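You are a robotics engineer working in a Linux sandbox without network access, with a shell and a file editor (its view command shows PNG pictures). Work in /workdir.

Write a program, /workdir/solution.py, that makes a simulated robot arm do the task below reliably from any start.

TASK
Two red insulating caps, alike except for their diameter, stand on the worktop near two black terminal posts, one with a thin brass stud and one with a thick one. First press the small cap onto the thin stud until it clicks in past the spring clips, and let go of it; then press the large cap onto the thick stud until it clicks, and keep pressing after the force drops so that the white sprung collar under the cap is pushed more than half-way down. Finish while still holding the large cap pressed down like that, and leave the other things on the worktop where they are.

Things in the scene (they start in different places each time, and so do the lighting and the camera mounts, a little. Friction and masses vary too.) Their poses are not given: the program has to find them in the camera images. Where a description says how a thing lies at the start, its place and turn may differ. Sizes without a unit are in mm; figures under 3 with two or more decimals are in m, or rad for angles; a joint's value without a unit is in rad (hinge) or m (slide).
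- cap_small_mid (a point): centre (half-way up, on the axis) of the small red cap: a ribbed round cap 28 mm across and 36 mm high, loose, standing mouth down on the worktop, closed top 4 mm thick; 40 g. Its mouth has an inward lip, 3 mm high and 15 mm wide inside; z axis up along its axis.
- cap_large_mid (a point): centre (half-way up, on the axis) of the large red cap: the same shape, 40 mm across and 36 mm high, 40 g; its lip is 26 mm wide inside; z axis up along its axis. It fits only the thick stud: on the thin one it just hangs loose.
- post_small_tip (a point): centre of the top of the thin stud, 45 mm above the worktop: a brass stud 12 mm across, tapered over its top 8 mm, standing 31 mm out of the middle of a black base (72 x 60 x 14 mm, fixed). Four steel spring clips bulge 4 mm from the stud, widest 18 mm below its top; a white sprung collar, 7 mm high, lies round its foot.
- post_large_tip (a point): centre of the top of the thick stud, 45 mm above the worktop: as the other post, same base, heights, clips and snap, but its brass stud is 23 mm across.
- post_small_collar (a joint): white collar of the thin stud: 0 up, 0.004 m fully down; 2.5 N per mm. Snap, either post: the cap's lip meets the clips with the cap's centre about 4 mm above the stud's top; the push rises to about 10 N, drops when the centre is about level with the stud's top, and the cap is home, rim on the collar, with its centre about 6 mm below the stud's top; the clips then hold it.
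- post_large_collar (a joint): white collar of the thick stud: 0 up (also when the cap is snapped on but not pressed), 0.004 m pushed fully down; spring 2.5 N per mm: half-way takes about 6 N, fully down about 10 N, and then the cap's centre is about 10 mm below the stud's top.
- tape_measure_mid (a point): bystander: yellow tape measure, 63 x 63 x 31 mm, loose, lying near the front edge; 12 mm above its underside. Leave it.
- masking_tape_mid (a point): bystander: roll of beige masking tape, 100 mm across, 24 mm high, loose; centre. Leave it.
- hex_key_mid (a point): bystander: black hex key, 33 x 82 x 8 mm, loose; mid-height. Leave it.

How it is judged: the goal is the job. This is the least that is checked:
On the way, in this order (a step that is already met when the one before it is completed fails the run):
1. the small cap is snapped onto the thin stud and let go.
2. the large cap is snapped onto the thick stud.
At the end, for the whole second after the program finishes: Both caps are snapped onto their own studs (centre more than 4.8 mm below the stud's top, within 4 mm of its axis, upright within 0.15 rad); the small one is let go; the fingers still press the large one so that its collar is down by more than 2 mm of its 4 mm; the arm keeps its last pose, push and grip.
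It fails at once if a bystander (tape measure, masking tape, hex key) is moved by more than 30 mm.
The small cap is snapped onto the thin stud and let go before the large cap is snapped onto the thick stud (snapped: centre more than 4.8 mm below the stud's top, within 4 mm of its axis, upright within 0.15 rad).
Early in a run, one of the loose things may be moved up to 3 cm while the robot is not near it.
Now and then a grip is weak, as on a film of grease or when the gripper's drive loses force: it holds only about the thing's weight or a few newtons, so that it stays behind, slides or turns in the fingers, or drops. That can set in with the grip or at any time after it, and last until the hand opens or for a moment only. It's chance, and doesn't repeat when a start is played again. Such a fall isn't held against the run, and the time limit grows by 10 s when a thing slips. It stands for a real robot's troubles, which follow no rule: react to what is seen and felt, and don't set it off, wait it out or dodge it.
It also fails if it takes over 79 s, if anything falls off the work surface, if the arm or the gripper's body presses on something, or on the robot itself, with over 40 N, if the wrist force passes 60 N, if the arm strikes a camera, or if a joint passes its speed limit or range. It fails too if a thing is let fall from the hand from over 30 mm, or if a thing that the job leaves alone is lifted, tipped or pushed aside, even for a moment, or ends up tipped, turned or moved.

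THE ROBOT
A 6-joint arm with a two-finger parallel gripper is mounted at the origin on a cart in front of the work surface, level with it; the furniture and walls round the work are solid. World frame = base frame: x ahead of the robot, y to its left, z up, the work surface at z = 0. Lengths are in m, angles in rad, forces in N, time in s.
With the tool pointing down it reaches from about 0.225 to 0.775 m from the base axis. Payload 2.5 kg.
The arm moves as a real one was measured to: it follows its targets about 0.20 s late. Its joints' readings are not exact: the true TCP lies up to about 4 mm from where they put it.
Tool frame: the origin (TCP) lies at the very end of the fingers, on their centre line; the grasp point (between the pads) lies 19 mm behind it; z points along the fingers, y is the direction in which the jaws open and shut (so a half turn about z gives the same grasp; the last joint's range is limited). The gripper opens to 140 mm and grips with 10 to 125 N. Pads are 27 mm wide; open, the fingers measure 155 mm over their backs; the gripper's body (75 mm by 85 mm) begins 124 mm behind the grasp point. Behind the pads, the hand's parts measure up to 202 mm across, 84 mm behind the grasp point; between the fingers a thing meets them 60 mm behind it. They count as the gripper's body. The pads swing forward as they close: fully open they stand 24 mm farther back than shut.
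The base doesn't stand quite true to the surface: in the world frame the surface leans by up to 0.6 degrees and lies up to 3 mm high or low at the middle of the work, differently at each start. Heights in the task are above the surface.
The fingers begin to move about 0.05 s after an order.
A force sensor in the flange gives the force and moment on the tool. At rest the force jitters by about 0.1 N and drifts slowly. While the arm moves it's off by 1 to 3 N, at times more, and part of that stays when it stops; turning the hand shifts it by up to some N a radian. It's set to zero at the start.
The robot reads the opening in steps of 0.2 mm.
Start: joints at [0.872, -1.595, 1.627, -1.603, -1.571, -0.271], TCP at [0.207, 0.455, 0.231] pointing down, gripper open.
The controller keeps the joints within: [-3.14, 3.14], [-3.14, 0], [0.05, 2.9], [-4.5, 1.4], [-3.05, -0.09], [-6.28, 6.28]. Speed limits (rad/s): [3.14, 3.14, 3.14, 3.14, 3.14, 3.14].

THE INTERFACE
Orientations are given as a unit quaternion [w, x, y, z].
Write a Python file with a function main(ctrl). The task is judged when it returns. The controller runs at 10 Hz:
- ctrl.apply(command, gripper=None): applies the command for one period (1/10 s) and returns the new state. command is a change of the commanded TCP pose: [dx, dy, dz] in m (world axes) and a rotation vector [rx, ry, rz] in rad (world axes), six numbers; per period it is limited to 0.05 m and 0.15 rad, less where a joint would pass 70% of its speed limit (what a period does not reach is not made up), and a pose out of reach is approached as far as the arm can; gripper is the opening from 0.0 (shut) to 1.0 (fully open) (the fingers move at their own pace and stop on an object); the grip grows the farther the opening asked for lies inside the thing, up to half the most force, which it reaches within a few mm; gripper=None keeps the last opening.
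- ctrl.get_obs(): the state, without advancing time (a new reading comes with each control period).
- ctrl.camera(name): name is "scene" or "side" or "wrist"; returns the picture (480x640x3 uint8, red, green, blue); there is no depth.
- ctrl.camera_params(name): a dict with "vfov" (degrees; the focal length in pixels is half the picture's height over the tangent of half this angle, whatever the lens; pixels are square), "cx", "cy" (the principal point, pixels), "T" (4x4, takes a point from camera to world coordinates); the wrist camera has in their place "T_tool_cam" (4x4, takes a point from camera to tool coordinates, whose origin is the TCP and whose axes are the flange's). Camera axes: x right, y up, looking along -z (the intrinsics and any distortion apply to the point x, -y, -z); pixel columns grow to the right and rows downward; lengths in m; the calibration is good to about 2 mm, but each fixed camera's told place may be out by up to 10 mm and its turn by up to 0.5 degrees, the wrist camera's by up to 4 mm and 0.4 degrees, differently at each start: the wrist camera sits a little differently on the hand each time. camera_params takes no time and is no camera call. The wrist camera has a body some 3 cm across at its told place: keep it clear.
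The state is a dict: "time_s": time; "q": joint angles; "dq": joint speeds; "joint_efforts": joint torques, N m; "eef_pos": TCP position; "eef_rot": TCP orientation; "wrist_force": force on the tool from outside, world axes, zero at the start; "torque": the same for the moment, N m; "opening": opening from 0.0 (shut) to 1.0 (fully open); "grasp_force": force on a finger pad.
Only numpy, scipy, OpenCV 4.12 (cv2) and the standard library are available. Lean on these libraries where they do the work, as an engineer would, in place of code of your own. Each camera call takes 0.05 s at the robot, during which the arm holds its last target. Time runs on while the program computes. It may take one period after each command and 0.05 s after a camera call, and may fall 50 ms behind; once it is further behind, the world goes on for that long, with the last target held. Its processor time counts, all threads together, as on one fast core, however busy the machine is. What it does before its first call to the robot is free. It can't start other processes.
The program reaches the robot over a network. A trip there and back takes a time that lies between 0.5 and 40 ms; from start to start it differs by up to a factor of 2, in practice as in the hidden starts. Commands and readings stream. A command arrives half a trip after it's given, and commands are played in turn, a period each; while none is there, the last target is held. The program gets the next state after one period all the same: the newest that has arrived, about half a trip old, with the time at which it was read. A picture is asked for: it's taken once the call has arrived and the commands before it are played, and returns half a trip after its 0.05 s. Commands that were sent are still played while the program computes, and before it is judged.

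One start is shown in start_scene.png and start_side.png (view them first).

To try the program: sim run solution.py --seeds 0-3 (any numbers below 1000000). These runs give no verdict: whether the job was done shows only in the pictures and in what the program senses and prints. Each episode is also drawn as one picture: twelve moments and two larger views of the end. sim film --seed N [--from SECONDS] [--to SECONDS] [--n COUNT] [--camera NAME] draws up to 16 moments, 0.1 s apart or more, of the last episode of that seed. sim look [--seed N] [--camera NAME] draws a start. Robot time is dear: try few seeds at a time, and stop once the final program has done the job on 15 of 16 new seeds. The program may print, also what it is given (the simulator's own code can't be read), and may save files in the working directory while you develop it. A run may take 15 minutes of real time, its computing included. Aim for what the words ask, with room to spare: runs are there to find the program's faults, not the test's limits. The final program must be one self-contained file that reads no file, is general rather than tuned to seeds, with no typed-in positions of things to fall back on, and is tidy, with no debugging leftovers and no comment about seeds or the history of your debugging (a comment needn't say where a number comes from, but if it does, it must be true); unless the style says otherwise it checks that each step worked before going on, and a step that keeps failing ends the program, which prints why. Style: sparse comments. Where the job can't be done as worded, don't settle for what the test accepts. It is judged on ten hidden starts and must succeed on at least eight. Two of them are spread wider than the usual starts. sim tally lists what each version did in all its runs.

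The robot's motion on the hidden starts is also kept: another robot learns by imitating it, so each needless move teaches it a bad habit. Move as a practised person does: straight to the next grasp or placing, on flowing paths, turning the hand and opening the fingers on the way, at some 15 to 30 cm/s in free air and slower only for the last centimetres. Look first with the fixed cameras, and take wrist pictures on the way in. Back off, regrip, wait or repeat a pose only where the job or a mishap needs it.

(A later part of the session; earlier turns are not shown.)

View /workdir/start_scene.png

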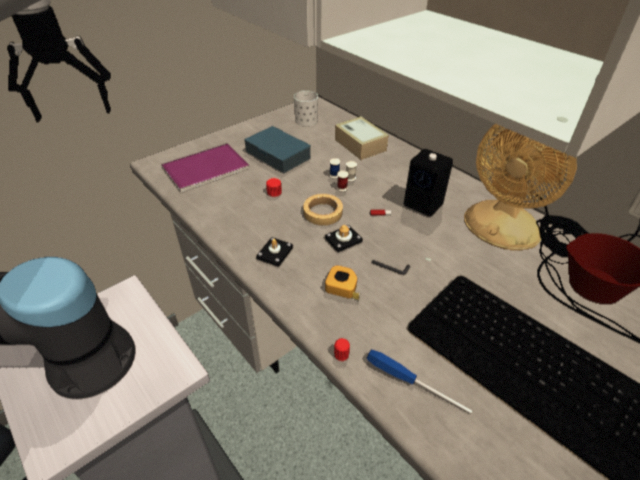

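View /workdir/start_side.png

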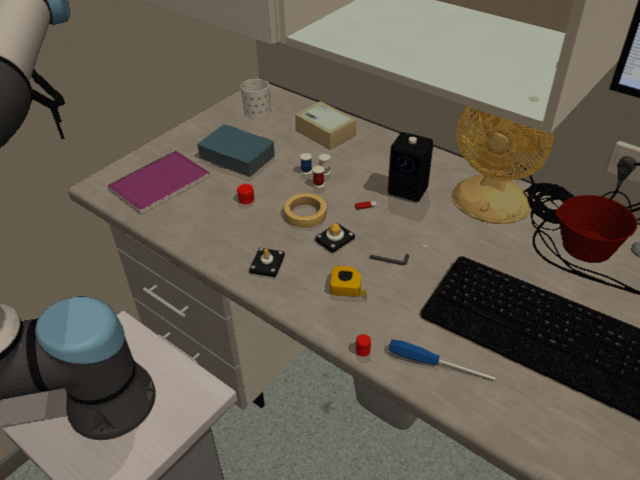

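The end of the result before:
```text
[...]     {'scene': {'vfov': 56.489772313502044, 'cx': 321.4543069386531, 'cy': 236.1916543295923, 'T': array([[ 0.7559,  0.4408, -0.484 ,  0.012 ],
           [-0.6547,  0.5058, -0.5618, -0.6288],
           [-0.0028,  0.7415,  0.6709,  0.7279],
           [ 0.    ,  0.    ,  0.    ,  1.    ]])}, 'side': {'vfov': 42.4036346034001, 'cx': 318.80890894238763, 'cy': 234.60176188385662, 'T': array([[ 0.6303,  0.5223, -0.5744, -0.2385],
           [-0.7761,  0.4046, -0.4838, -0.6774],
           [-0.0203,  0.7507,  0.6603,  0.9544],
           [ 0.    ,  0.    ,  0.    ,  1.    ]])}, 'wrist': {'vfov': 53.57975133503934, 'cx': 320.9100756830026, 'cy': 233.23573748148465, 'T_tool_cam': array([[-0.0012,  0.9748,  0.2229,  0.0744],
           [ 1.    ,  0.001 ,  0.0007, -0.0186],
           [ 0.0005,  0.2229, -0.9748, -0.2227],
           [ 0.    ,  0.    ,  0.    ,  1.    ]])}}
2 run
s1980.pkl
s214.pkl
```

```bash
cd /workdir; cat > u.py <<'E'
import numpy as np, cv2, pickle
def proj(p,T,X):
    f=240/np.tan(np.radians(p['vfov'])/2); c=(X-T[:3,3])@T[:3,:3]
    return np.stack([p['cx']+f*c[...,0]/-c[...,2],p['cy']-f*c[...,1]/-c[...,2]],-1)
E
python3 -c "
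from u import *
o,P,I=pickle.load(open('d/s1980.pkl','rb'))
out=[]
for c in ('scene','side'):
    y,x=np.meshgrid(np.arange(.55,-.45,-.001),np.arange(.95,.2,-.001))
    uv=proj(P[c],P[c]['T'],np.stack([x,y,0*x],-1)).astype('f4')
    im=cv2.remap(I[c][...,::-1].copy(),uv,None,cv2.INTER_CUBIC)
    for k in range(3,10): cv2.line(im,(0,950-k*100),(1000,950-k*100),(0,255,0));cv2.putText(im,str(k/10),(0,950-k*100),0,.5,(0,255,0))
    for k in range(-4,6): cv2.line(im,(550-k*100,0),(550-k*100,750),(0,255,0));cv2.putText(im,str(k/10),(550-k*100,740),0,.5,(0,255,0))
    out.append(im)
z=[cv2.resize(I[c][150:370,190:440,::-1],None,fx=4,fy=4,interpolation=cv2.INTER_CUBIC) for c in ('scene','side')]
cv2.imwrite('m.png',np.vstack([np.hstack(out),np.hstack(z)]))"
```

View /workdir/m.png

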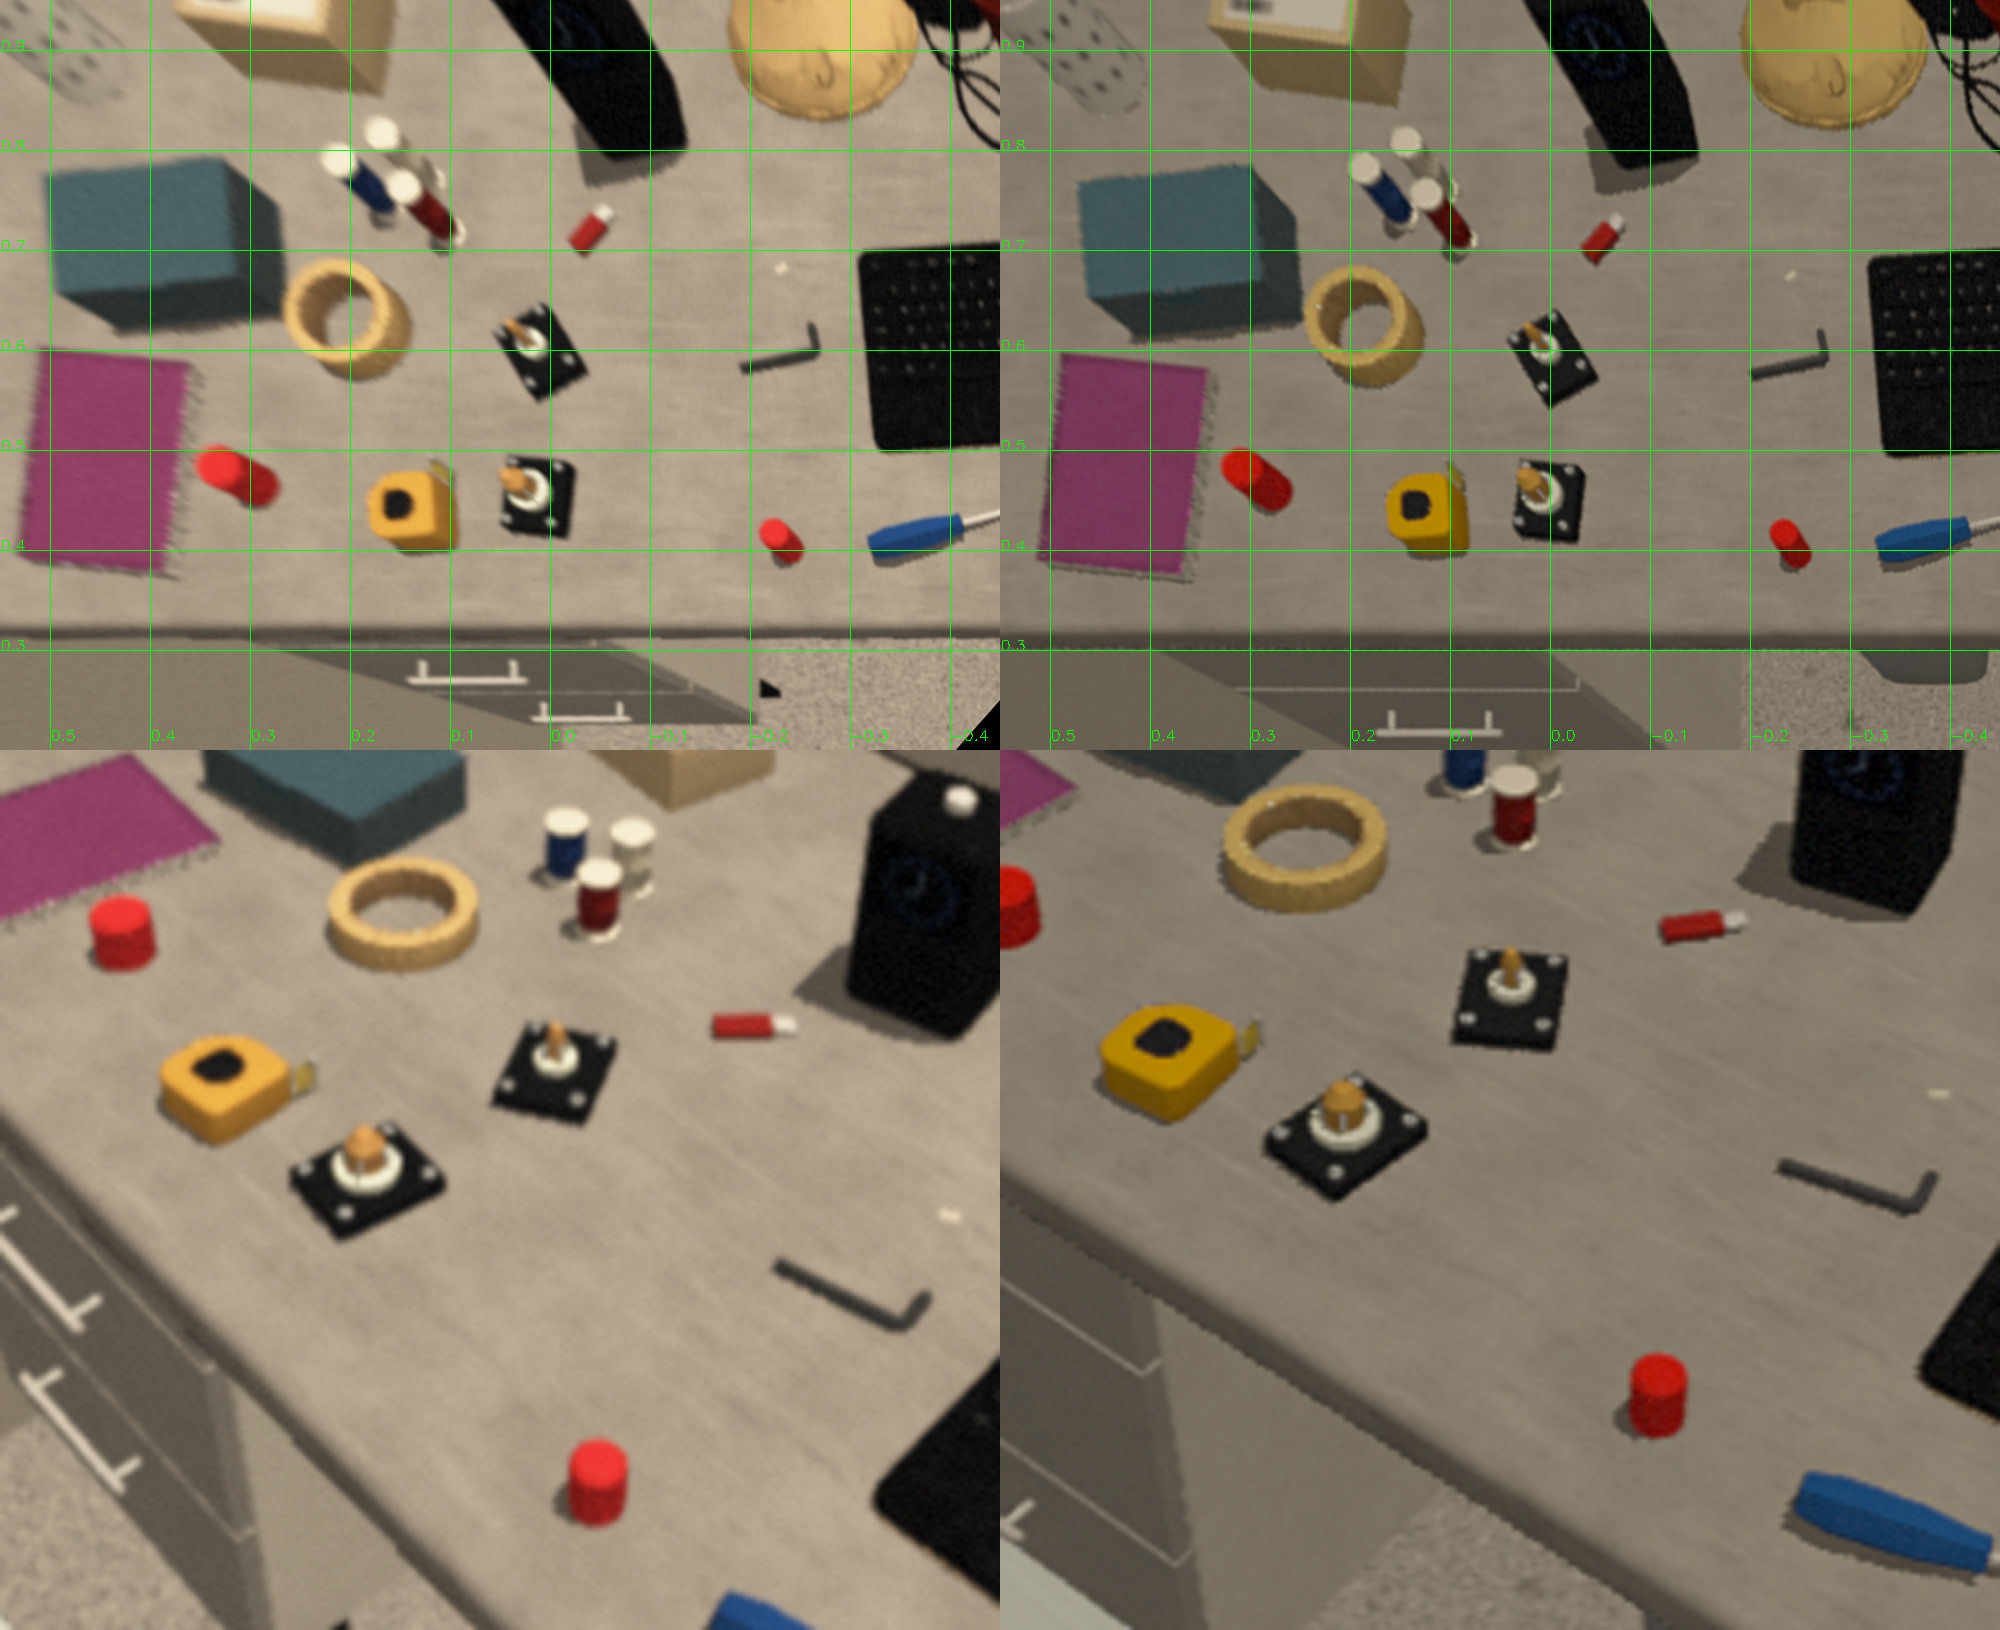

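```bash
cd /workdir; cat > p1.py <<'E'
import numpy as np, cv2, pickle
from scipy.spatial.transform import Rotation as Ro
def main(ctrl):
    o=ctrl.get_obs(); P={c:ctrl.camera_params(c) for c in ('scene','side','wrist')}
    S=dict(p=o['eef_pos'].copy(),yaw=2*np.arctan2(o['eef_rot'][2],o['eef_rot'][1])); L=[]
    def step(d,dy=0,g=None):
        o=ctrl.apply([*d,0,0,dy],g); S['p']=S['p']+d; S['yaw']+=dy; L.append(('o',o,S['p'].copy(),g)); return o
    def pic():
        a=ctrl.get_obs(); im=ctrl.camera('wrist'); b=ctrl.get_obs(); L.append(('i',im,a,b)); return im,b
    def go(p,yaw,n,g=None,every=0,rest=0):
        p0=S['p'].copy(); y0=S['yaw']
        for k in range(1,n+1):
            s=.5-.5*np.cos(np.pi*k/n); step(p0+(np.array(p)-p0)*s-S['p'],y0+(yaw-y0)*s-S['yaw'],g)
            if every and k%every==0: pic()
        for k in range(rest): step(np.zeros(3),0,g)
    def cap():
        im,o=pic(); i=im.astype(int); m=((i[...,0]>2.2*i[...,1])&(i[...,0]>2.2*i[...,2])&(i[...,0]>50)).astype('u1')
        n,l,st,c=cv2.connectedComponentsWithStats(m); u,v=c[1+st[1:,4].argmax()]
        p=P['wrist']; f=240/np.tan(np.radians(p['vfov'])/2); T=np.eye(4); T[:3,:3]=Ro.from_quat(o['eef_rot'],scalar_first=True).as_matrix(); T[:3,3]=o['eef_pos']; T=T@p['T_tool_cam']
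        d=T[:3,:3]@[(u-p['cx'])/f,-(v-p['cy'])/f,-1]; return T[:3,3]+d*(.019-T[2,3])/d[2]
    go([.402,-.24,.1],0,35,.5,3,6); c=cap(); print(c)
    go([c[0],c[1],.008],0,12,None,3,5); cap()
    go(S['p'],0,1,0.1,0,10); cap()
    go([c[0],c[1],.1],0,8); go([.59,.005,.1],0,16,None,2,6); pic()
    go([.59,.005,.065],0,6,None,2,6); pic()
    go([.445,.005,.08],0,10,None,2,6); pic()
    go([.445,.005,.08],1,12,None,0,6); pic()
    pickle.dump((P,L),open('d/p1.pkl','wb'))
E
sim run p1.py --seeds 1; python3 -c "
from u import *
np.set_printoptions(precision=4,suppress=True,linewidth=200)
P,L=pickle.load(open('d/p1.pkl','rb'))
ims=[]
for e in L:
    if e[0]=='o': o=e[1];print('%.3f'%o['time_s'],e[2],o['eef_pos'],o['wrist_force'].round(1),'%.1f %.1f'%(o['opening']*140,o['grasp_force']))
    else: print('pic',len(ims),e[2]['time_s'],e[3]['time_s']); ims.append(e[1])
print(len(ims))
sel=[6,11,13,16,17,24,26,30,36]
cv2.imwrite('m.png',np.vstack([np.hstack([ims[i] for i in sel[k:k+3]]) for k in (0,3,6)])[...,::-1])
"
```

View /workdir/m.png

```text
seed 1: ran (18.41 s, 0.07 s of it while the program computed)
  peaks (forces smoothed over 0.04 s; joint_speed as a share of its limit): {'wrist_N': 7.3, 'joint_speed': 0.39}
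  printed:
    [ 0.39635502 -0.23785275  0.019     ]
seed 1 drawn, picture: /workdir/pics/film_3_1.png
1 run
0.092 [0.2078 0.4536 0.2309] [0.2075 0.4549 0.2312] [ 0.1  0.  -0.3] 134.1 0.0
0.192 [0.209  0.4494 0.2301] [0.2076 0.4543 0.2311] [-0.   0.5 -0.4] 109.3 0.0
0.292 [0.2109 0.4424 0.2288] [0.2082 0.4522 0.2307] [-0.   0.6 -0.1] 84.4 0.0
pic 0 0.2917 0.3583
0.458 [0.2136 0.4328 0.227 ] [0.2101 0.4453 0.2294] [-0.5  0.5  0. ] 70.0 0.0
0.558 [0.2171 0.4205 0.2247] [0.2118 0.4397 0.2284] [0.  1.1 0.6] 70.0 0.0
0.658 [0.2212 0.4058 0.2219] [0.2144 0.4308 0.2267] [ 0.   0.8 -0.3] 70.0 0.0
pic 1 0.6583 0.725
0.825 [0.226  0.3886 0.2187] [0.2194 0.413  0.2234] [-0.6  0.5 -0.1] 70.0 0.0
0.925 [0.2315 0.3692 0.215 ] [0.2227 0.4017 0.2213] [-1.1  0.9 -0.3] 70.0 0.0
1.025 [0.2375 0.3476 0.2109] [0.2271 0.3863 0.2184] [-1.1  0.3  0.1] 70.0 0.0
pic 2 1.025 1.0917
1.192 [0.2441 0.3241 0.2065] [0.235  0.3585 0.2133] [-1.3  0.2 -0.3] 70.0 0.0
1.292 [0.2511 0.2989 0.2017] [0.2396 0.3424 0.2102] [-1.3  0.5  1.1] 70.0 0.0
1.392 [0.2586 0.2721 0.1967] [0.2457 0.3216 0.2064] [-0.7  0.3  0. ] 70.0 0.0
pic 3 1.3917 1.4583
1.558 [0.2665 0.244  0.1914] [0.2556 0.286  0.1996] [-2.  -0.   0.2] 70.0 0.0
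1.658 [0.2747 0.2149 0.1859] [0.2613 0.2662 0.1959] [-2.1  1.  -0.5] 70.0 0.0
1.758 [0.2831 0.1848 0.1802] [0.2685 0.2416 0.1913] [-2.8 -0.4  0.1] 70.0 0.0
pic 4 1.7583 1.825
1.925 [0.2917 0.1541 0.1744] [0.2799 0.2007 0.1834] [-1.9 -0.5  0.4] 70.0 0.0
2.025 [0.3004 0.1231 0.1685] [0.2861 0.1788 0.1793] [-2.8 -0.1 -0.1] 70.0 0.0
2.125 [0.3091 0.0919 0.1627] [0.2939 0.1522 0.1742] [-3.2  0.4  0.2] 70.0 0.0
pic 5 2.125 2.1917
2.292 [0.3178 0.0608 0.1568] [0.3058 0.109  0.1659] [-2.5 -0.2  0.6] 70.0 0.0
2.392 [0.3264 0.0302 0.151 ] [0.3121 0.0865 0.1616] [-3.2  0.   0.8] 70.0 0.0
2.492 [0.3348 0.0001 0.1453] [0.3199 0.0597 0.1566] [-3.5  0.  -0. ] 70.0 0.0
pic 6 2.4917 2.5583
2.658 [ 0.343  -0.0291  0.1398] [0.3315 0.0172 0.1485] [-4.1 -0.9  0.7] 70.0 0.0
2.758 [ 0.3508 -0.0572  0.1345] [ 0.3375 -0.0045  0.1445] [-5.  -0.6  1.3] 70.0 0.0
2.858 [ 0.3583 -0.0839  0.1295] [ 0.3446 -0.0295  0.1398] [-4.1 -0.3 -0.6] 70.0 0.0
pic 7 2.8583 2.925
3.025 [ 0.3654 -0.1092  0.1247] [ 0.3551 -0.0684  0.1325] [-4.7 -1.3  0.1] 70.0 0.0
3.125 [ 0.3719 -0.1327  0.1203] [ 0.3603 -0.0877  0.129 ] [-5.2 -0.7  0.5] 70.0 0.0
3.225 [ 0.378  -0.1542  0.1162] [ 0.3664 -0.1092  0.125 ] [-4.5 -0.4 -0.6] 70.0 0.0
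pic 8 3.225 3.2917
3.392 [ 0.3834 -0.1736  0.1125] [ 0.375  -0.1415  0.1187] [-5.5 -1.1 -0.1] 70.0 0.0
3.492 [ 0.3882 -0.1908  0.1093] [ 0.3792 -0.1568  0.1159] [-5.7 -0.7 -0.8] 70.0 0.0
3.592 [ 0.3924 -0.2056  0.1065] [ 0.3838 -0.1733  0.1128] [-5.9 -0.5 -0.9] 70.0 0.0
pic 9 3.5917 3.6583
3.758 [ 0.3958 -0.2178  0.1042] [ 0.3901 -0.1966  0.1083] [-5.8 -0.3 -0.7] 70.0 0.0
3.858 [ 0.3985 -0.2275  0.1024] [ 0.3929 -0.2069  0.1064] [-6.4 -0.2 -0.2] 70.0 0.0
3.958 [ 0.4004 -0.2344  0.1011] [ 0.3957 -0.217   0.1045] [-6.8 -0.3 -0.7] 70.0 0.0
pic 10 3.9583 4.025
4.125 [ 0.4016 -0.2386  0.1003] [ 0.3991 -0.2297  0.102 ] [-6.5 -0.8 -0.2] 70.0 0.0
4.225 [ 0.402 -0.24   0.1  ] [ 0.4004 -0.2342  0.1011] [-6.3 -0.5 -0.4] 70.0 0.0
4.325 [ 0.402 -0.24   0.1  ] [ 0.4013 -0.2373  0.1005] [-6.6 -0.3 -0. ] 70.0 0.0
4.425 [ 0.402 -0.24   0.1  ] [ 0.4017 -0.2389  0.1002] [-6.6 -0.7  0. ] 70.0 0.0
4.525 [ 0.402 -0.24   0.1  ] [ 0.4019 -0.2396  0.1   ] [-6.2 -0.2 -0.2] 70.0 0.0
4.625 [ 0.402 -0.24   0.1  ] [ 0.4019 -0.2399  0.1   ] [-6.5 -0.3 -0.1] 70.0 0.0
4.725 [ 0.402 -0.24   0.1  ] [ 0.402 -0.24   0.1  ] [-6.6 -0.3 -0.1] 70.0 0.0
4.825 [ 0.402 -0.24   0.1  ] [ 0.402 -0.24   0.1  ] [-6.5 -0.1 -0.2] 70.0 0.0
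pic 11 4.825 4.8917
4.992 [ 0.4019 -0.24    0.0984] [ 0.402 -0.24   0.1  ] [-6.8 -0.4  0.1] 70.0 0.0
5.092 [ 0.4016 -0.2399  0.0938] [ 0.402  -0.24    0.0993] [-6.7 -0.2  0.5] 70.0 0.0
5.192 [ 0.4012 -0.2397  0.0865] [ 0.4019 -0.24    0.097 ] [-6.5 -0.3  1.1] 70.0 0.0
pic 12 5.1917 5.2583
5.358 [ 0.4006 -0.2395  0.077 ] [ 0.4014 -0.2398  0.0896] [-6.4 -0.6  0.5] 70.0 0.0
5.458 [ 0.3999 -0.2392  0.0659] [ 0.4011 -0.2398  0.084 ] [-6.4 -0.5  0.6] 70.0 0.0
5.558 [ 0.3992 -0.2389  0.054 ] [ 0.4007 -0.2396  0.0756] [-5.7 -0.5  0.8] 70.0 0.0
pic 13 5.5583 5.625
5.725 [ 0.3984 -0.2386  0.0421] [ 0.3996 -0.2391  0.0601] [-6.5 -0.2  0.2] 70.0 0.0
5.825 [ 0.3978 -0.2384  0.031 ] [ 0.3992 -0.239   0.0517] [-6.5 -0.5  0.4] 70.0 0.0
5.925 [ 0.3972 -0.2382  0.0215] [ 0.3986 -0.2388  0.0417] [-6.9  0.1 -0.3] 70.0 0.0
pic 14 5.925 5.9917
6.092 [ 0.3967 -0.238   0.0142] [ 0.3975 -0.2383  0.027 ] [-6.3 -0.  -0. ] 70.0 0.0
6.192 [ 0.3965 -0.2379  0.0096] [ 0.3972 -0.2382  0.0208] [-6.5  0.  -0. ] 70.0 0.0
6.292 [ 0.3964 -0.2379  0.008 ] [ 0.3968 -0.2381  0.0151] [-6.4 -0.2 -0.2] 70.0 0.0
pic 15 6.2917 6.3667
6.467 [ 0.3964 -0.2379  0.008 ] [ 0.3964 -0.2379  0.0096] [-6.3 -0.2 -0.2] 70.0 0.0
6.567 [ 0.3964 -0.2379  0.008 ] [ 0.3964 -0.2378  0.0086] [-6.1 -0.1  0. ] 70.0 0.0
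6.667 [ 0.3964 -0.2379  0.008 ] [ 0.3964 -0.2379  0.0082] [-6.3 -0.4  0.5] 70.0 0.0
6.767 [ 0.3964 -0.2379  0.008 ] [ 0.3963 -0.2379  0.0081] [-6.2 -0.4  0.4] 70.0 0.0
6.867 [ 0.3964 -0.2379  0.008 ] [ 0.3963 -0.2379  0.008 ] [-6.2 -0.2  0.2] 70.0 0.0
pic 16 6.8667 6.9333
7.033 [ 0.3964 -0.2379  0.008 ] [ 0.3964 -0.2378  0.008 ] [-6.  -0.3  0. ] 64.1 0.0
7.133 [ 0.3964 -0.2379  0.008 ] [ 0.3963 -0.2379  0.008 ] [-6.2 -0.2  0.3] 39.4 0.0
7.233 [ 0.3964 -0.2379  0.008 ] [ 0.3966 -0.2381  0.0083] [-6.4 -0.1  5.4] 25.3 61.2
7.333 [ 0.3964 -0.2379  0.008 ] [ 0.3966 -0.2381  0.0084] [-6.5  0.1  5.5] 25.3 61.2
7.433 [ 0.3964 -0.2379  0.008 ] [ 0.3966 -0.2381  0.0083] [-6.3  0.2  5.9] 25.3 61.2
7.533 [ 0.3964 -0.2379  0.008 ] [ 0.3966 -0.2381  0.0083] [-6.5  0.1  5.3] 25.3 61.2
7.633 [ 0.3964 -0.2379  0.008 ] [ 0.3966 -0.2381  0.0083] [-6.5  0.3  5.7] 25.3 61.2
7.733 [ 0.3964 -0.2379  0.008 ] [ 0.3966 -0.2381  0.0083] [-6.5  0.2  5.7] 25.3 61.2
7.833 [ 0.3964 -0.2379  0.008 ] [ 0.3966 -0.2381  0.0083] [-6.5 -0.   5.6] 25.3 61.2
7.933 [ 0.3964 -0.2379  0.008 ] [ 0.3966 -0.2381  0.0083] [-6.4  0.2  5.8] 25.3 61.2
8.033 [ 0.3964 -0.2379  0.008 ] [ 0.3966 -0.2381  0.0083] [-6.5 -0.1  5.7] 25.3 61.2
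pic 17 8.0333 8.1
8.200 [ 0.3964 -0.2379  0.0115] [ 0.3966 -0.2381  0.0084] [-5.8 -0.5  1.3] 25.3 60.9
8.300 [ 0.3964 -0.2379  0.0215] [ 0.3962 -0.2377  0.0095] [-6.6 -0.4 -0.8] 25.3 61.0
8.400 [ 0.3964 -0.2379  0.0364] [ 0.3962 -0.2377  0.0146] [-6.1 -0.3 -1.3] 25.3 61.0
8.500 [ 0.3964 -0.2379  0.054 ] [ 0.3963 -0.2378  0.0243] [-6.2 -0.3 -1.5] 25.3 61.0
8.600 [ 0.3964 -0.2379  0.0716] [ 0.3964 -0.238   0.0381] [-6.9  0.5 -1.5] 25.3 61.0
8.700 [ 0.3964 -0.2379  0.0865] [ 0.3966 -0.2382  0.0542] [-6.4 -0.4 -1.1] 25.3 61.0
8.800 [ 0.3964 -0.2379  0.0965] [ 0.3967 -0.2382  0.0701] [-6.4 -0.7 -0.6] 25.3 61.0
8.900 [ 0.3964 -0.2379  0.1   ] [ 0.3967 -0.2382  0.0836] [-6.7 -0.7 -0.4] 25.3 61.0
9.000 [ 0.3982 -0.2355  0.1   ] [ 0.3967 -0.2381  0.0926] [-6.5 -0.7 -0.2] 25.3 61.0
9.100 [ 0.4037 -0.2286  0.1   ] [ 0.3974 -0.237   0.0971] [-6.9 -1.1 -0.5] 25.3 61.0
pic 18 9.1 9.1667
9.267 [ 0.4127 -0.2174  0.1   ] [ 0.4017 -0.2312  0.0994] [-6.9 -0.7 -0.8] 25.3 61.0
9.367 [ 0.4247 -0.2023  0.1   ] [ 0.4066 -0.2252  0.0998] [-7.1 -1.7 -0.5] 25.3 61.0
pic 19 9.3667 9.4333
9.533 [ 0.4394 -0.1839  0.1   ] [ 0.4194 -0.2092  0.0999] [-7.5 -0.8 -0.7] 25.3 61.0
9.633 [ 0.4561 -0.1629  0.1   ] [ 0.4287 -0.198   0.1   ] [-7.6 -1.4 -0.6] 25.3 61.0
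pic 20 9.6333 9.7
9.800 [ 0.4743 -0.1401  0.1   ] [ 0.4483 -0.1734  0.1   ] [-7.  -1.3  0.4] 25.3 61.0
9.900 [ 0.4932 -0.1164  0.1   ] [ 0.4605 -0.1585  0.1001] [-7.3 -1.4 -0.6] 25.3 61.0
pic 21 9.9 9.9667
10.067 [ 0.5121 -0.0927  0.1   ] [ 0.484  -0.1291  0.1001] [-6.3 -0.7 -0.7] 25.3 61.0
10.167 [ 0.5302 -0.07    0.1   ] [ 0.4973 -0.1125  0.1001] [-7.1 -0.6  0.4] 25.3 61.0
pic 22 10.1667 10.2333
10.333 [ 0.547 -0.049  0.1  ] [ 0.5211 -0.0826  0.1001] [-6.2 -0.9 -0.8] 25.3 61.0
10.433 [ 0.5616 -0.0306  0.1   ] [ 0.5334 -0.0671  0.1001] [-6.7 -0.7  0.2] 25.3 61.0
pic 23 10.4333 10.5
10.600 [ 0.5737 -0.0155  0.1   ] [ 0.5538 -0.0412  0.1001] [-5.6 -0.3 -0.8] 25.3 61.0
10.700 [ 0.5826 -0.0042  0.1   ] [ 0.5634 -0.0291  0.1   ] [-6.6 -0.7 -0.1] 25.3 61.0
pic 24 10.7 10.7667
10.867 [0.5881 0.0027 0.1   ] [ 0.5773 -0.0112  0.1   ] [-6.9 -0.1 -0.5] 25.3 61.0
10.967 [0.59  0.005 0.1  ] [ 0.5826 -0.0044  0.1   ] [-6.3  0.   0. ] 25.3 61.0
pic 25 10.9667 11.0333
11.133 [0.59  0.005 0.1  ] [0.5881 0.0026 0.0999] [-6.4 -0.2 -0.6] 25.3 61.0
11.233 [0.59  0.005 0.1  ] [0.5893 0.0041 0.0999] [-6.6 -0.7 -0.4] 25.3 61.0
11.333 [0.59  0.005 0.1  ] [0.5897 0.0046 0.0999] [-6.6 -0.6 -0.6] 25.3 61.0
11.433 [0.59  0.005 0.1  ] [0.5899 0.0049 0.0999] [-6.8 -0.6 -0.6] 25.3 61.0
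11.533 [0.59  0.005 0.1  ] [0.5899 0.005  0.0999] [-6.4 -0.9 -0.5] 25.3 61.0
11.633 [0.59  0.005 0.1  ] [0.59  0.005 0.1  ] [-6.5 -0.6 -0.4] 25.3 61.0
pic 26 11.6333 11.7
11.800 [0.59   0.005  0.0977] [0.59   0.005  0.0999] [-6.5 -0.9 -0.4] 25.3 61.0
11.900 [0.59   0.005  0.0913] [0.59   0.005  0.0989] [-6.5 -0.5  0.2] 25.3 61.0
pic 27 11.9 11.9667
12.067 [0.59   0.005  0.0825] [0.59   0.005  0.0936] [-6.3 -0.7 -0.1] 25.3 61.0
12.167 [0.59   0.005  0.0738] [0.5901 0.005  0.0887] [-6.4 -0.1 -0.3] 25.3 61.0
pic 28 12.1667 12.2333
12.333 [0.59   0.005  0.0673] [0.59   0.005  0.0781] [-6.1 -0.8 -0.4] 25.3 61.0
12.433 [0.59  0.005 0.065] [0.59  0.005 0.073] [-6.5 -0.8 -0.1] 25.3 61.0
pic 29 12.4333 12.5
12.600 [0.59  0.005 0.065] [0.5899 0.005  0.067 ] [-6.5 -0.2 -0.2] 25.3 61.0
12.700 [0.59  0.005 0.065] [0.5899 0.005  0.0657] [-6.6 -0.2  0.1] 25.3 61.0
12.800 [0.59  0.005 0.065] [0.5899 0.005  0.0653] [-6.5 -0.2 -0.1] 25.3 61.0
12.900 [0.59  0.005 0.065] [0.59   0.005  0.0651] [-6.4 -0.  -0.1] 25.3 61.0
13.000 [0.59  0.005 0.065] [0.5899 0.005  0.065 ] [-6.4 -0.4 -0.2] 25.3 61.0
13.100 [0.59  0.005 0.065] [0.59  0.005 0.065] [-6.4 -0.4 -0.2] 25.3 61.0
pic 30 13.1 13.1667
13.267 [0.5865 0.005  0.0654] [0.5899 0.005  0.065 ] [-6.1  0.  -0.3] 25.3 61.0
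13.367 [0.5762 0.005  0.0664] [0.5883 0.005  0.065 ] [-5.5 -0.2 -0.2] 25.3 61.0
pic 31 13.3667 13.4333
13.533 [0.5601 0.005  0.0681] [0.5799 0.005  0.066 ] [-5.6 -0.3 -0.6] 25.3 61.0
13.633 [0.5399 0.005  0.0702] [0.5712 0.0049 0.0669] [-5.2 -0.7 -0.9] 25.3 61.0
pic 32 13.6333 13.7
13.800 [0.5175 0.005  0.0725] [0.5492 0.0049 0.0694] [-5.4 -0.9 -0.8] 25.3 61.0
13.900 [0.4951 0.005  0.0748] [0.5346 0.0048 0.071 ] [-5.3 -0.3 -0.7] 25.3 61.0
pic 33 13.9 13.9667
14.067 [0.4749 0.005  0.0769] [0.5066 0.0048 0.0741] [-6.3 -0.8 -0.3] 25.3 61.0
14.167 [0.4588 0.005  0.0786] [0.4917 0.0048 0.0756] [-5.5 -0.4  0.6] 25.3 61.0
pic 34 14.1667 14.2333
14.333 [0.4485 0.005  0.0796] [0.4681 0.0049 0.078 ] [-6.7 -0.7 -0.2] 25.3 61.0
14.433 [0.445 0.005 0.08 ] [0.4585 0.0049 0.0789] [-6.6 -0.1 -0.9] 25.3 61.0
pic 35 14.4333 14.5
14.600 [0.445 0.005 0.08 ] [0.4484 0.005  0.0798] [-6.3 -0.1 -0.7] 25.3 61.0
14.700 [0.445 0.005 0.08 ] [0.4463 0.0049 0.0799] [-6.  -0.2 -0.5] 25.3 61.0
14.800 [0.445 0.005 0.08 ] [0.4455 0.005  0.08  ] [-6.3 -0.3 -0.6] 25.3 61.0
14.900 [0.445 0.005 0.08 ] [0.4452 0.005  0.08  ] [-6.2 -0.1 -0.6] 25.3 61.0
15.000 [0.445 0.005 0.08 ] [0.445 0.005 0.08 ] [-6.1 -0.4 -0.6] 25.3 61.0
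15.100 [0.445 0.005 0.08 ] [0.445 0.005 0.08 ] [-6.1 -0.6 -0.5] 25.3 61.0
pic 36 15.1 15.1667
15.267 [0.445 0.005 0.08 ] [0.445  0.005  0.0799] [-6.4 -0.2 -0.4] 25.3 61.0
15.367 [0.445 0.005 0.08 ] [0.445 0.005 0.08 ] [-6.  -0.7 -0.3] 25.3 61.0
15.467 [0.445 0.005 0.08 ] [0.4449 0.005  0.0799] [-6.  -0.8 -0.6] 25.3 61.0
15.567 [0.445 0.005 0.08 ] [0.4449 0.005  0.08  ] [-5.9 -0.5 -0.9] 25.3 61.0
15.667 [0.445 0.005 0.08 ] [0.445 0.005 0.08 ] [-5.6 -0.6 -0.8] 25.3 61.0
15.767 [0.445 0.005 0.08 ] [0.4449 0.005  0.0799] [-4.6 -0.4 -1.4] 25.3 61.0
15.867 [0.445 0.005 0.08 ] [0.445  0.005  0.0799] [-4.3 -1.6 -0.5] 25.3 61.0
15.967 [0.445 0.005 0.08 ] [0.445 0.005 0.08 ] [-3.4 -1.3 -0.1] 25.3 61.0
16.067 [0.445 0.005 0.08 ] [0.445 0.005 0.08 ] [-2.9 -1.3 -1.2] 25.3 61.0
16.167 [0.445 0.005 0.08 ] [0.4449 0.005  0.0799] [-2.  -0.2 -0.3] 25.3 61.0
16.267 [0.445 0.005 0.08 ] [0.4449 0.005  0.0799] [-1.4 -0.  -0.8] 25.3 61.0
16.367 [0.445 0.005 0.08 ] [0.445  0.005  0.0799] [-1.  -0.8 -0.6] 25.3 61.0
16.467 [0.445 0.005 0.08 ] [0.445 0.005 0.08 ] [-0.6 -0.4 -0.9] 25.3 61.0
16.567 [0.445 0.005 0.08 ] [0.445 0.005 0.08 ] [-0.8 -0.4 -0.7] 25.3 61.0
16.667 [0.445 0.005 0.08 ] [0.445  0.005  0.0799] [-0.5 -0.3 -0.5] 25.3 61.0
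16.767 [0.445 0.005 0.08 ] [0.445 0.005 0.08 ] [-0.7 -0.4 -0.4] 25.3 61.0
16.867 [0.445 0.005 0.08 ] [0.4449 0.005  0.08  ] [-0.4 -0.4 -0.4] 25.3 61.0
16.967 [0.445 0.005 0.08 ] [0.4449 0.005  0.0799] [-0.4 -0.4 -0.5] 25.3 61.0
pic 37 16.9667 17.0333
38
```

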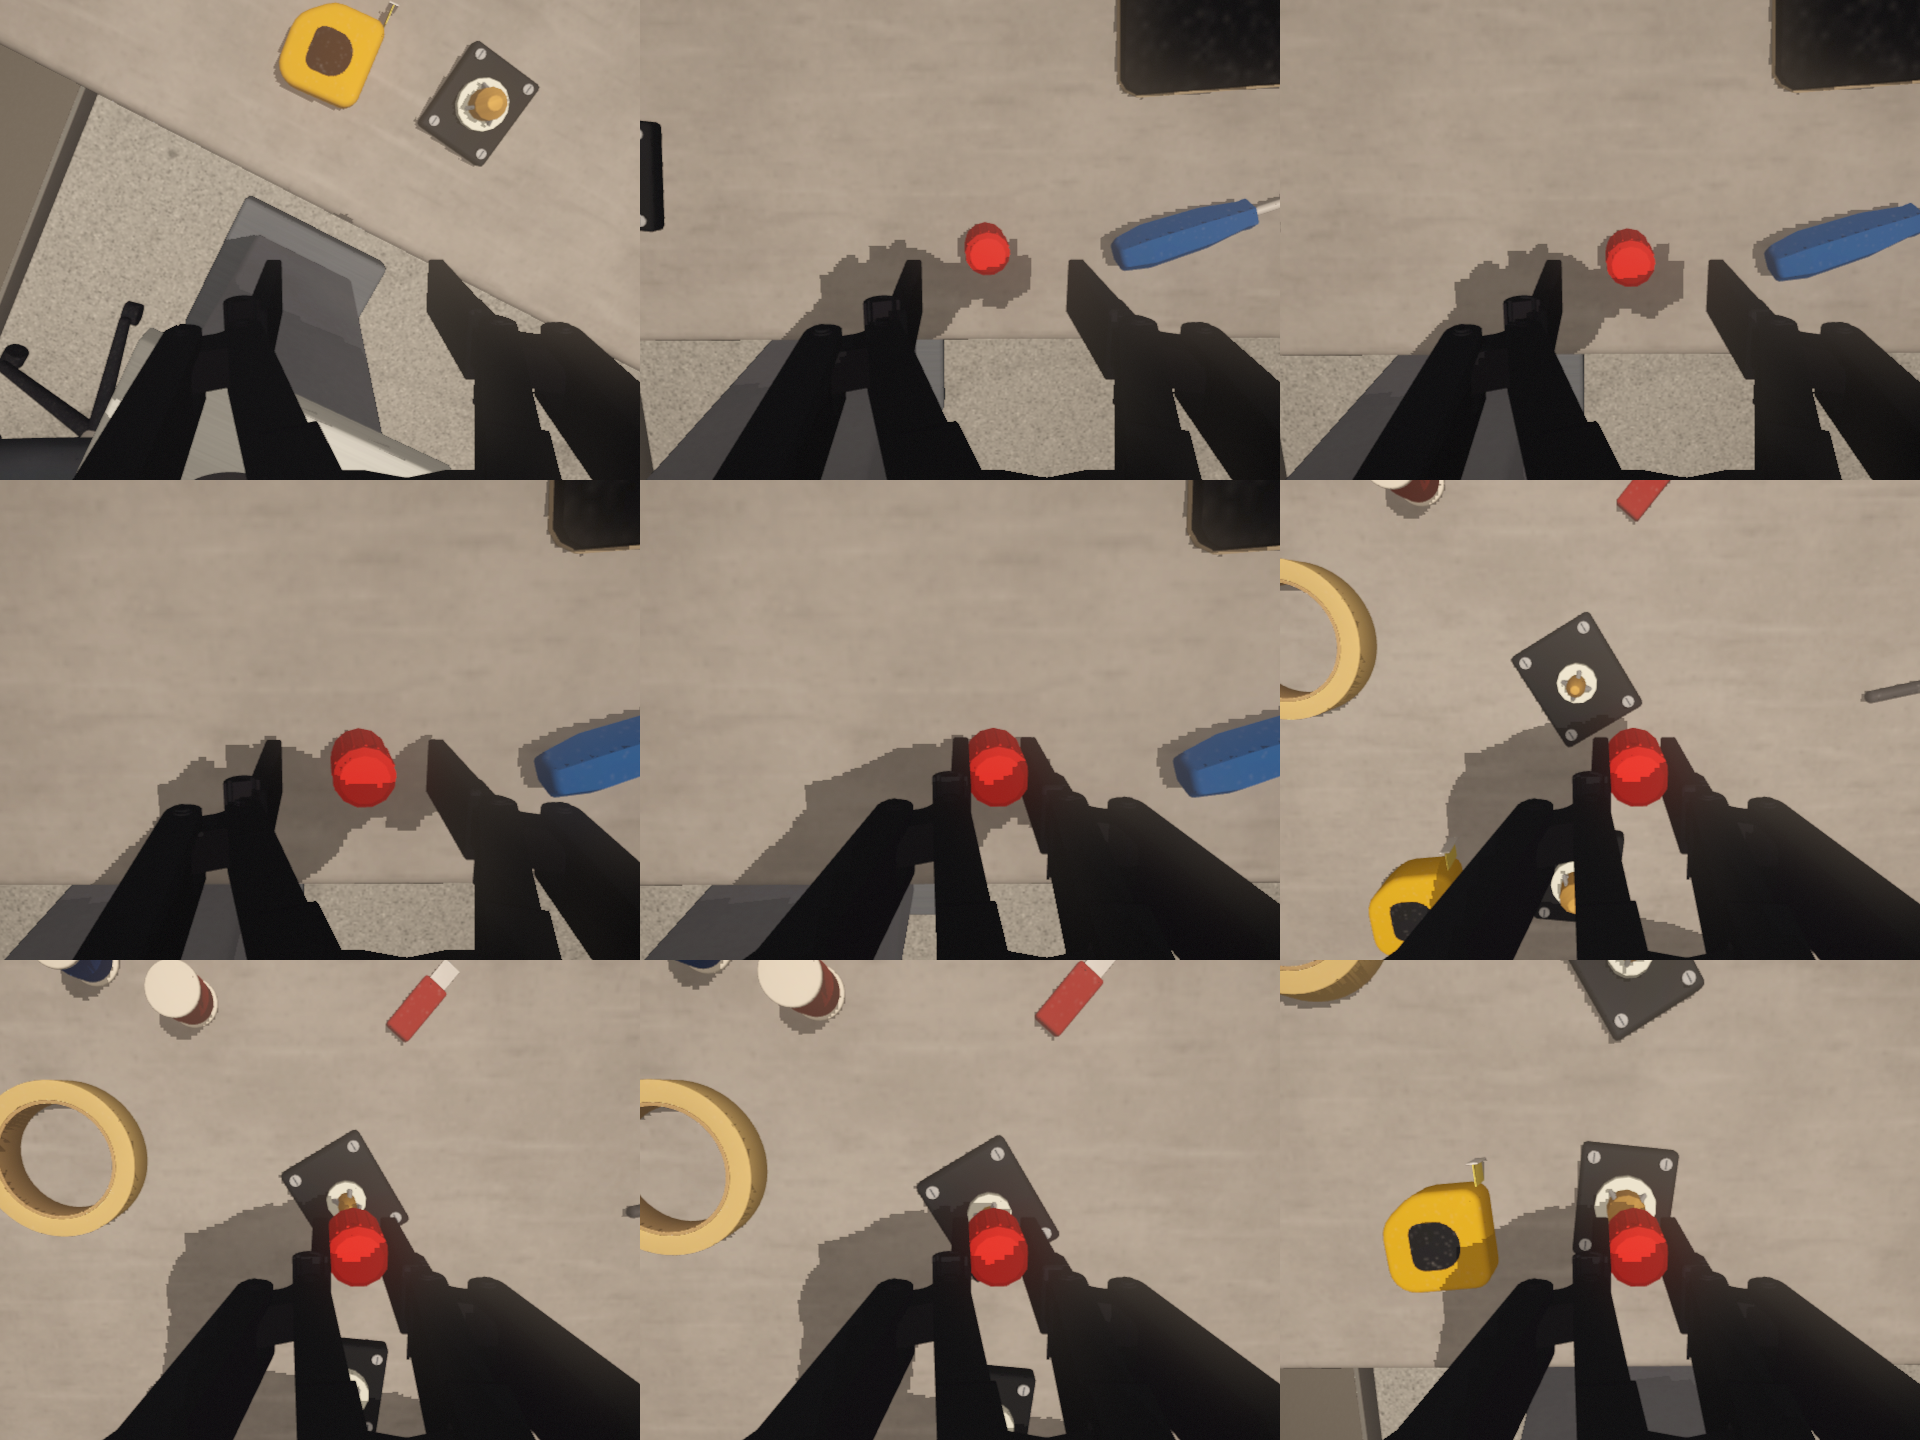

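```bash
cd /workdir; cat > a1.py <<'E'
from u import *
from scipy.spatial.transform import Rotation as Ro, Slerp
from scipy.interpolate import CubicSpline
from scipy.optimize import least_squares
np.set_printoptions(precision=4,suppress=True,linewidth=200)
P,L=pickle.load(open('d/p1.pkl','rb')); W=P['wrist']
O=[e[1] if e[0]=='o' else e[3] for e in L]; t=[o['time_s'] for o in O]
cp=CubicSpline(t,[o['eef_pos'] for o in O]); sl=Slerp(t,Ro.from_quat([o['eef_rot'] for o in O],scalar_first=True))
pics=[e for e in L if e[0]=='i']
def cam(tt):
    tt=min(tt,t[-1]);T=np.eye(4);T[:3,:3]=sl(tt).as_matrix();T[:3,3]=cp(tt);return T@W['T_tool_cam']
def back(T,uv,z):
    f=240/np.tan(np.radians(W['vfov'])/2);d=T[:3,:3]@[(uv[0]-W['cx'])/f,-(uv[1]-W['cy'])/f,-1];return T[:3,3]+d*(z-T[2,3])/d[2]
obs=[]
for k,e in enumerate(pics):
    g=e[1][...,2]; T=cam(e[3]['time_s']-.05)
    m=cv2.morphologyEx((g>120).astype('u1'),cv2.MORPH_CLOSE,np.ones((3,3)))
    for c in cv2.findContours(m,cv2.RETR_LIST,cv2.CHAIN_APPROX_NONE)[0]:
        h=cv2.convexHull(c);a=cv2.contourArea(h);(u,v),r=cv2.minEnclosingCircle(h)
        if 60<a<200 and a>.8*np.pi*r*r and g[int(v)-3:int(v)+4,int(u)-3:int(u)+4].mean()>130:
            M=cv2.moments(h);uv=np.array([M['m10'],M['m01']])/a;obs.append((k,uv,back(T,uv,.015),r))
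C=[];idx=[]
for o in obs:
    d=[np.linalg.norm(o[2]-c) for c in C]
    if not d or min(d)>.02: C.append(o[2]);idx.append(len(C)-1)
    else: idx.append(int(np.argmin(d)))
def res(x): return np.concatenate([proj(W,cam(pics[o[0]][3]['time_s']+x[0]),x[1+3*i:4+3*i])-o[1] for o,i in zip(obs,idx)])
r=least_squares(res,np.r_[-.05,np.ravel(C)],loss='soft_l1',x_scale=.01);X=r.x[1:].reshape(-1,3);print(r.x[0],np.c_[X,np.bincount(idx)],r.fun.std())
print(np.linalg.norm(X[:,None]-X,axis=2))
for k in sorted({o[0] for o in obs}): print(k,r.fun.reshape(-1,2)[[o[0]==k for o in obs]].mean(0).round(2),end='; ')
def crop(k,u,v): return cv2.resize(pics[k][1][v-80:v+80,u-80:u+80,::-1],None,fx=4,fy=4,interpolation=cv2.INTER_CUBIC)
cv2.imwrite('m.png',np.vstack([np.hstack([crop(6,480,104),crop(24,297,200),crop(30,350,250)]),np.hstack([crop(16,360,290),crop(17,360,290),crop(37,350,250)])]))
E
python3 a1.py
```

View /workdir/m.png

```text
-0.04999008870190477 [[ 0.4201  0.0337  0.0167  7.    ]
 [ 0.4761  0.0278  0.0162 10.    ]
 [ 0.4155 -0.0101  0.0168  9.    ]
 [ 0.4716 -0.0161  0.0165 20.    ]
 [ 0.5548  0.012   0.0165  9.    ]
 [ 0.5776 -0.0257  0.0163 10.    ]
 [ 0.6028  0.0408  0.0163 15.    ]
 [ 0.6256  0.0031  0.0161 14.    ]] 0.8149275776387025
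[[0.     0.0563 0.0441 0.0716 0.1364 0.1683 0.1828 0.2078]
 [0.0563 0.     0.0715 0.0442 0.0803 0.1148 0.1274 0.1516]
 [0.0441 0.0715 0.     0.0564 0.141  0.1628 0.1941 0.2105]
 [0.0716 0.0442 0.0564 0.     0.0878 0.1064 0.143  0.1552]
 [0.1364 0.0803 0.141  0.0878 0.     0.0441 0.056  0.0714]
 [0.1683 0.1148 0.1628 0.1064 0.0441 0.     0.0711 0.056 ]
 [0.1828 0.1274 0.1941 0.143  0.056  0.0711 0.     0.0441]
 [0.2078 0.1516 0.2105 0.1552 0.0714 0.056  0.0441 0.    ]]
5 [ 0.63 -0.12]; 6 [-0.03 -0.1 ]; 7 [-0.31 -0.12]; 8 [-0.28 -0.1 ]; 9 [-0.   -0.39]; 10 [-0.07 -0.64]; 19 [ 0.55 -0.28]; 20 [ 0.26 -0.17]; 21 [ 0.27 -0.23]; 22 [ 0.19 -0.2 ]; 23 [ 0.07 -0.09]; 24 [ 0.01 -0.05]; 25 [0.05 0.03]; 26 [0.08 0.2 ]; 27 [0.09 0.24]; 28 [-0.04  0.16]; 29 [-0.17  0.03]; 30 [-0.29  0.21]; 31 [-0.39 -0.05]; 32 [-0.31  0.03]; 33 [0.   0.12]; 34 [0.4  0.43]; 35 [0.5  0.47]; 36 [0.55 0.77]; 37 [-0.35 -4.59];
```

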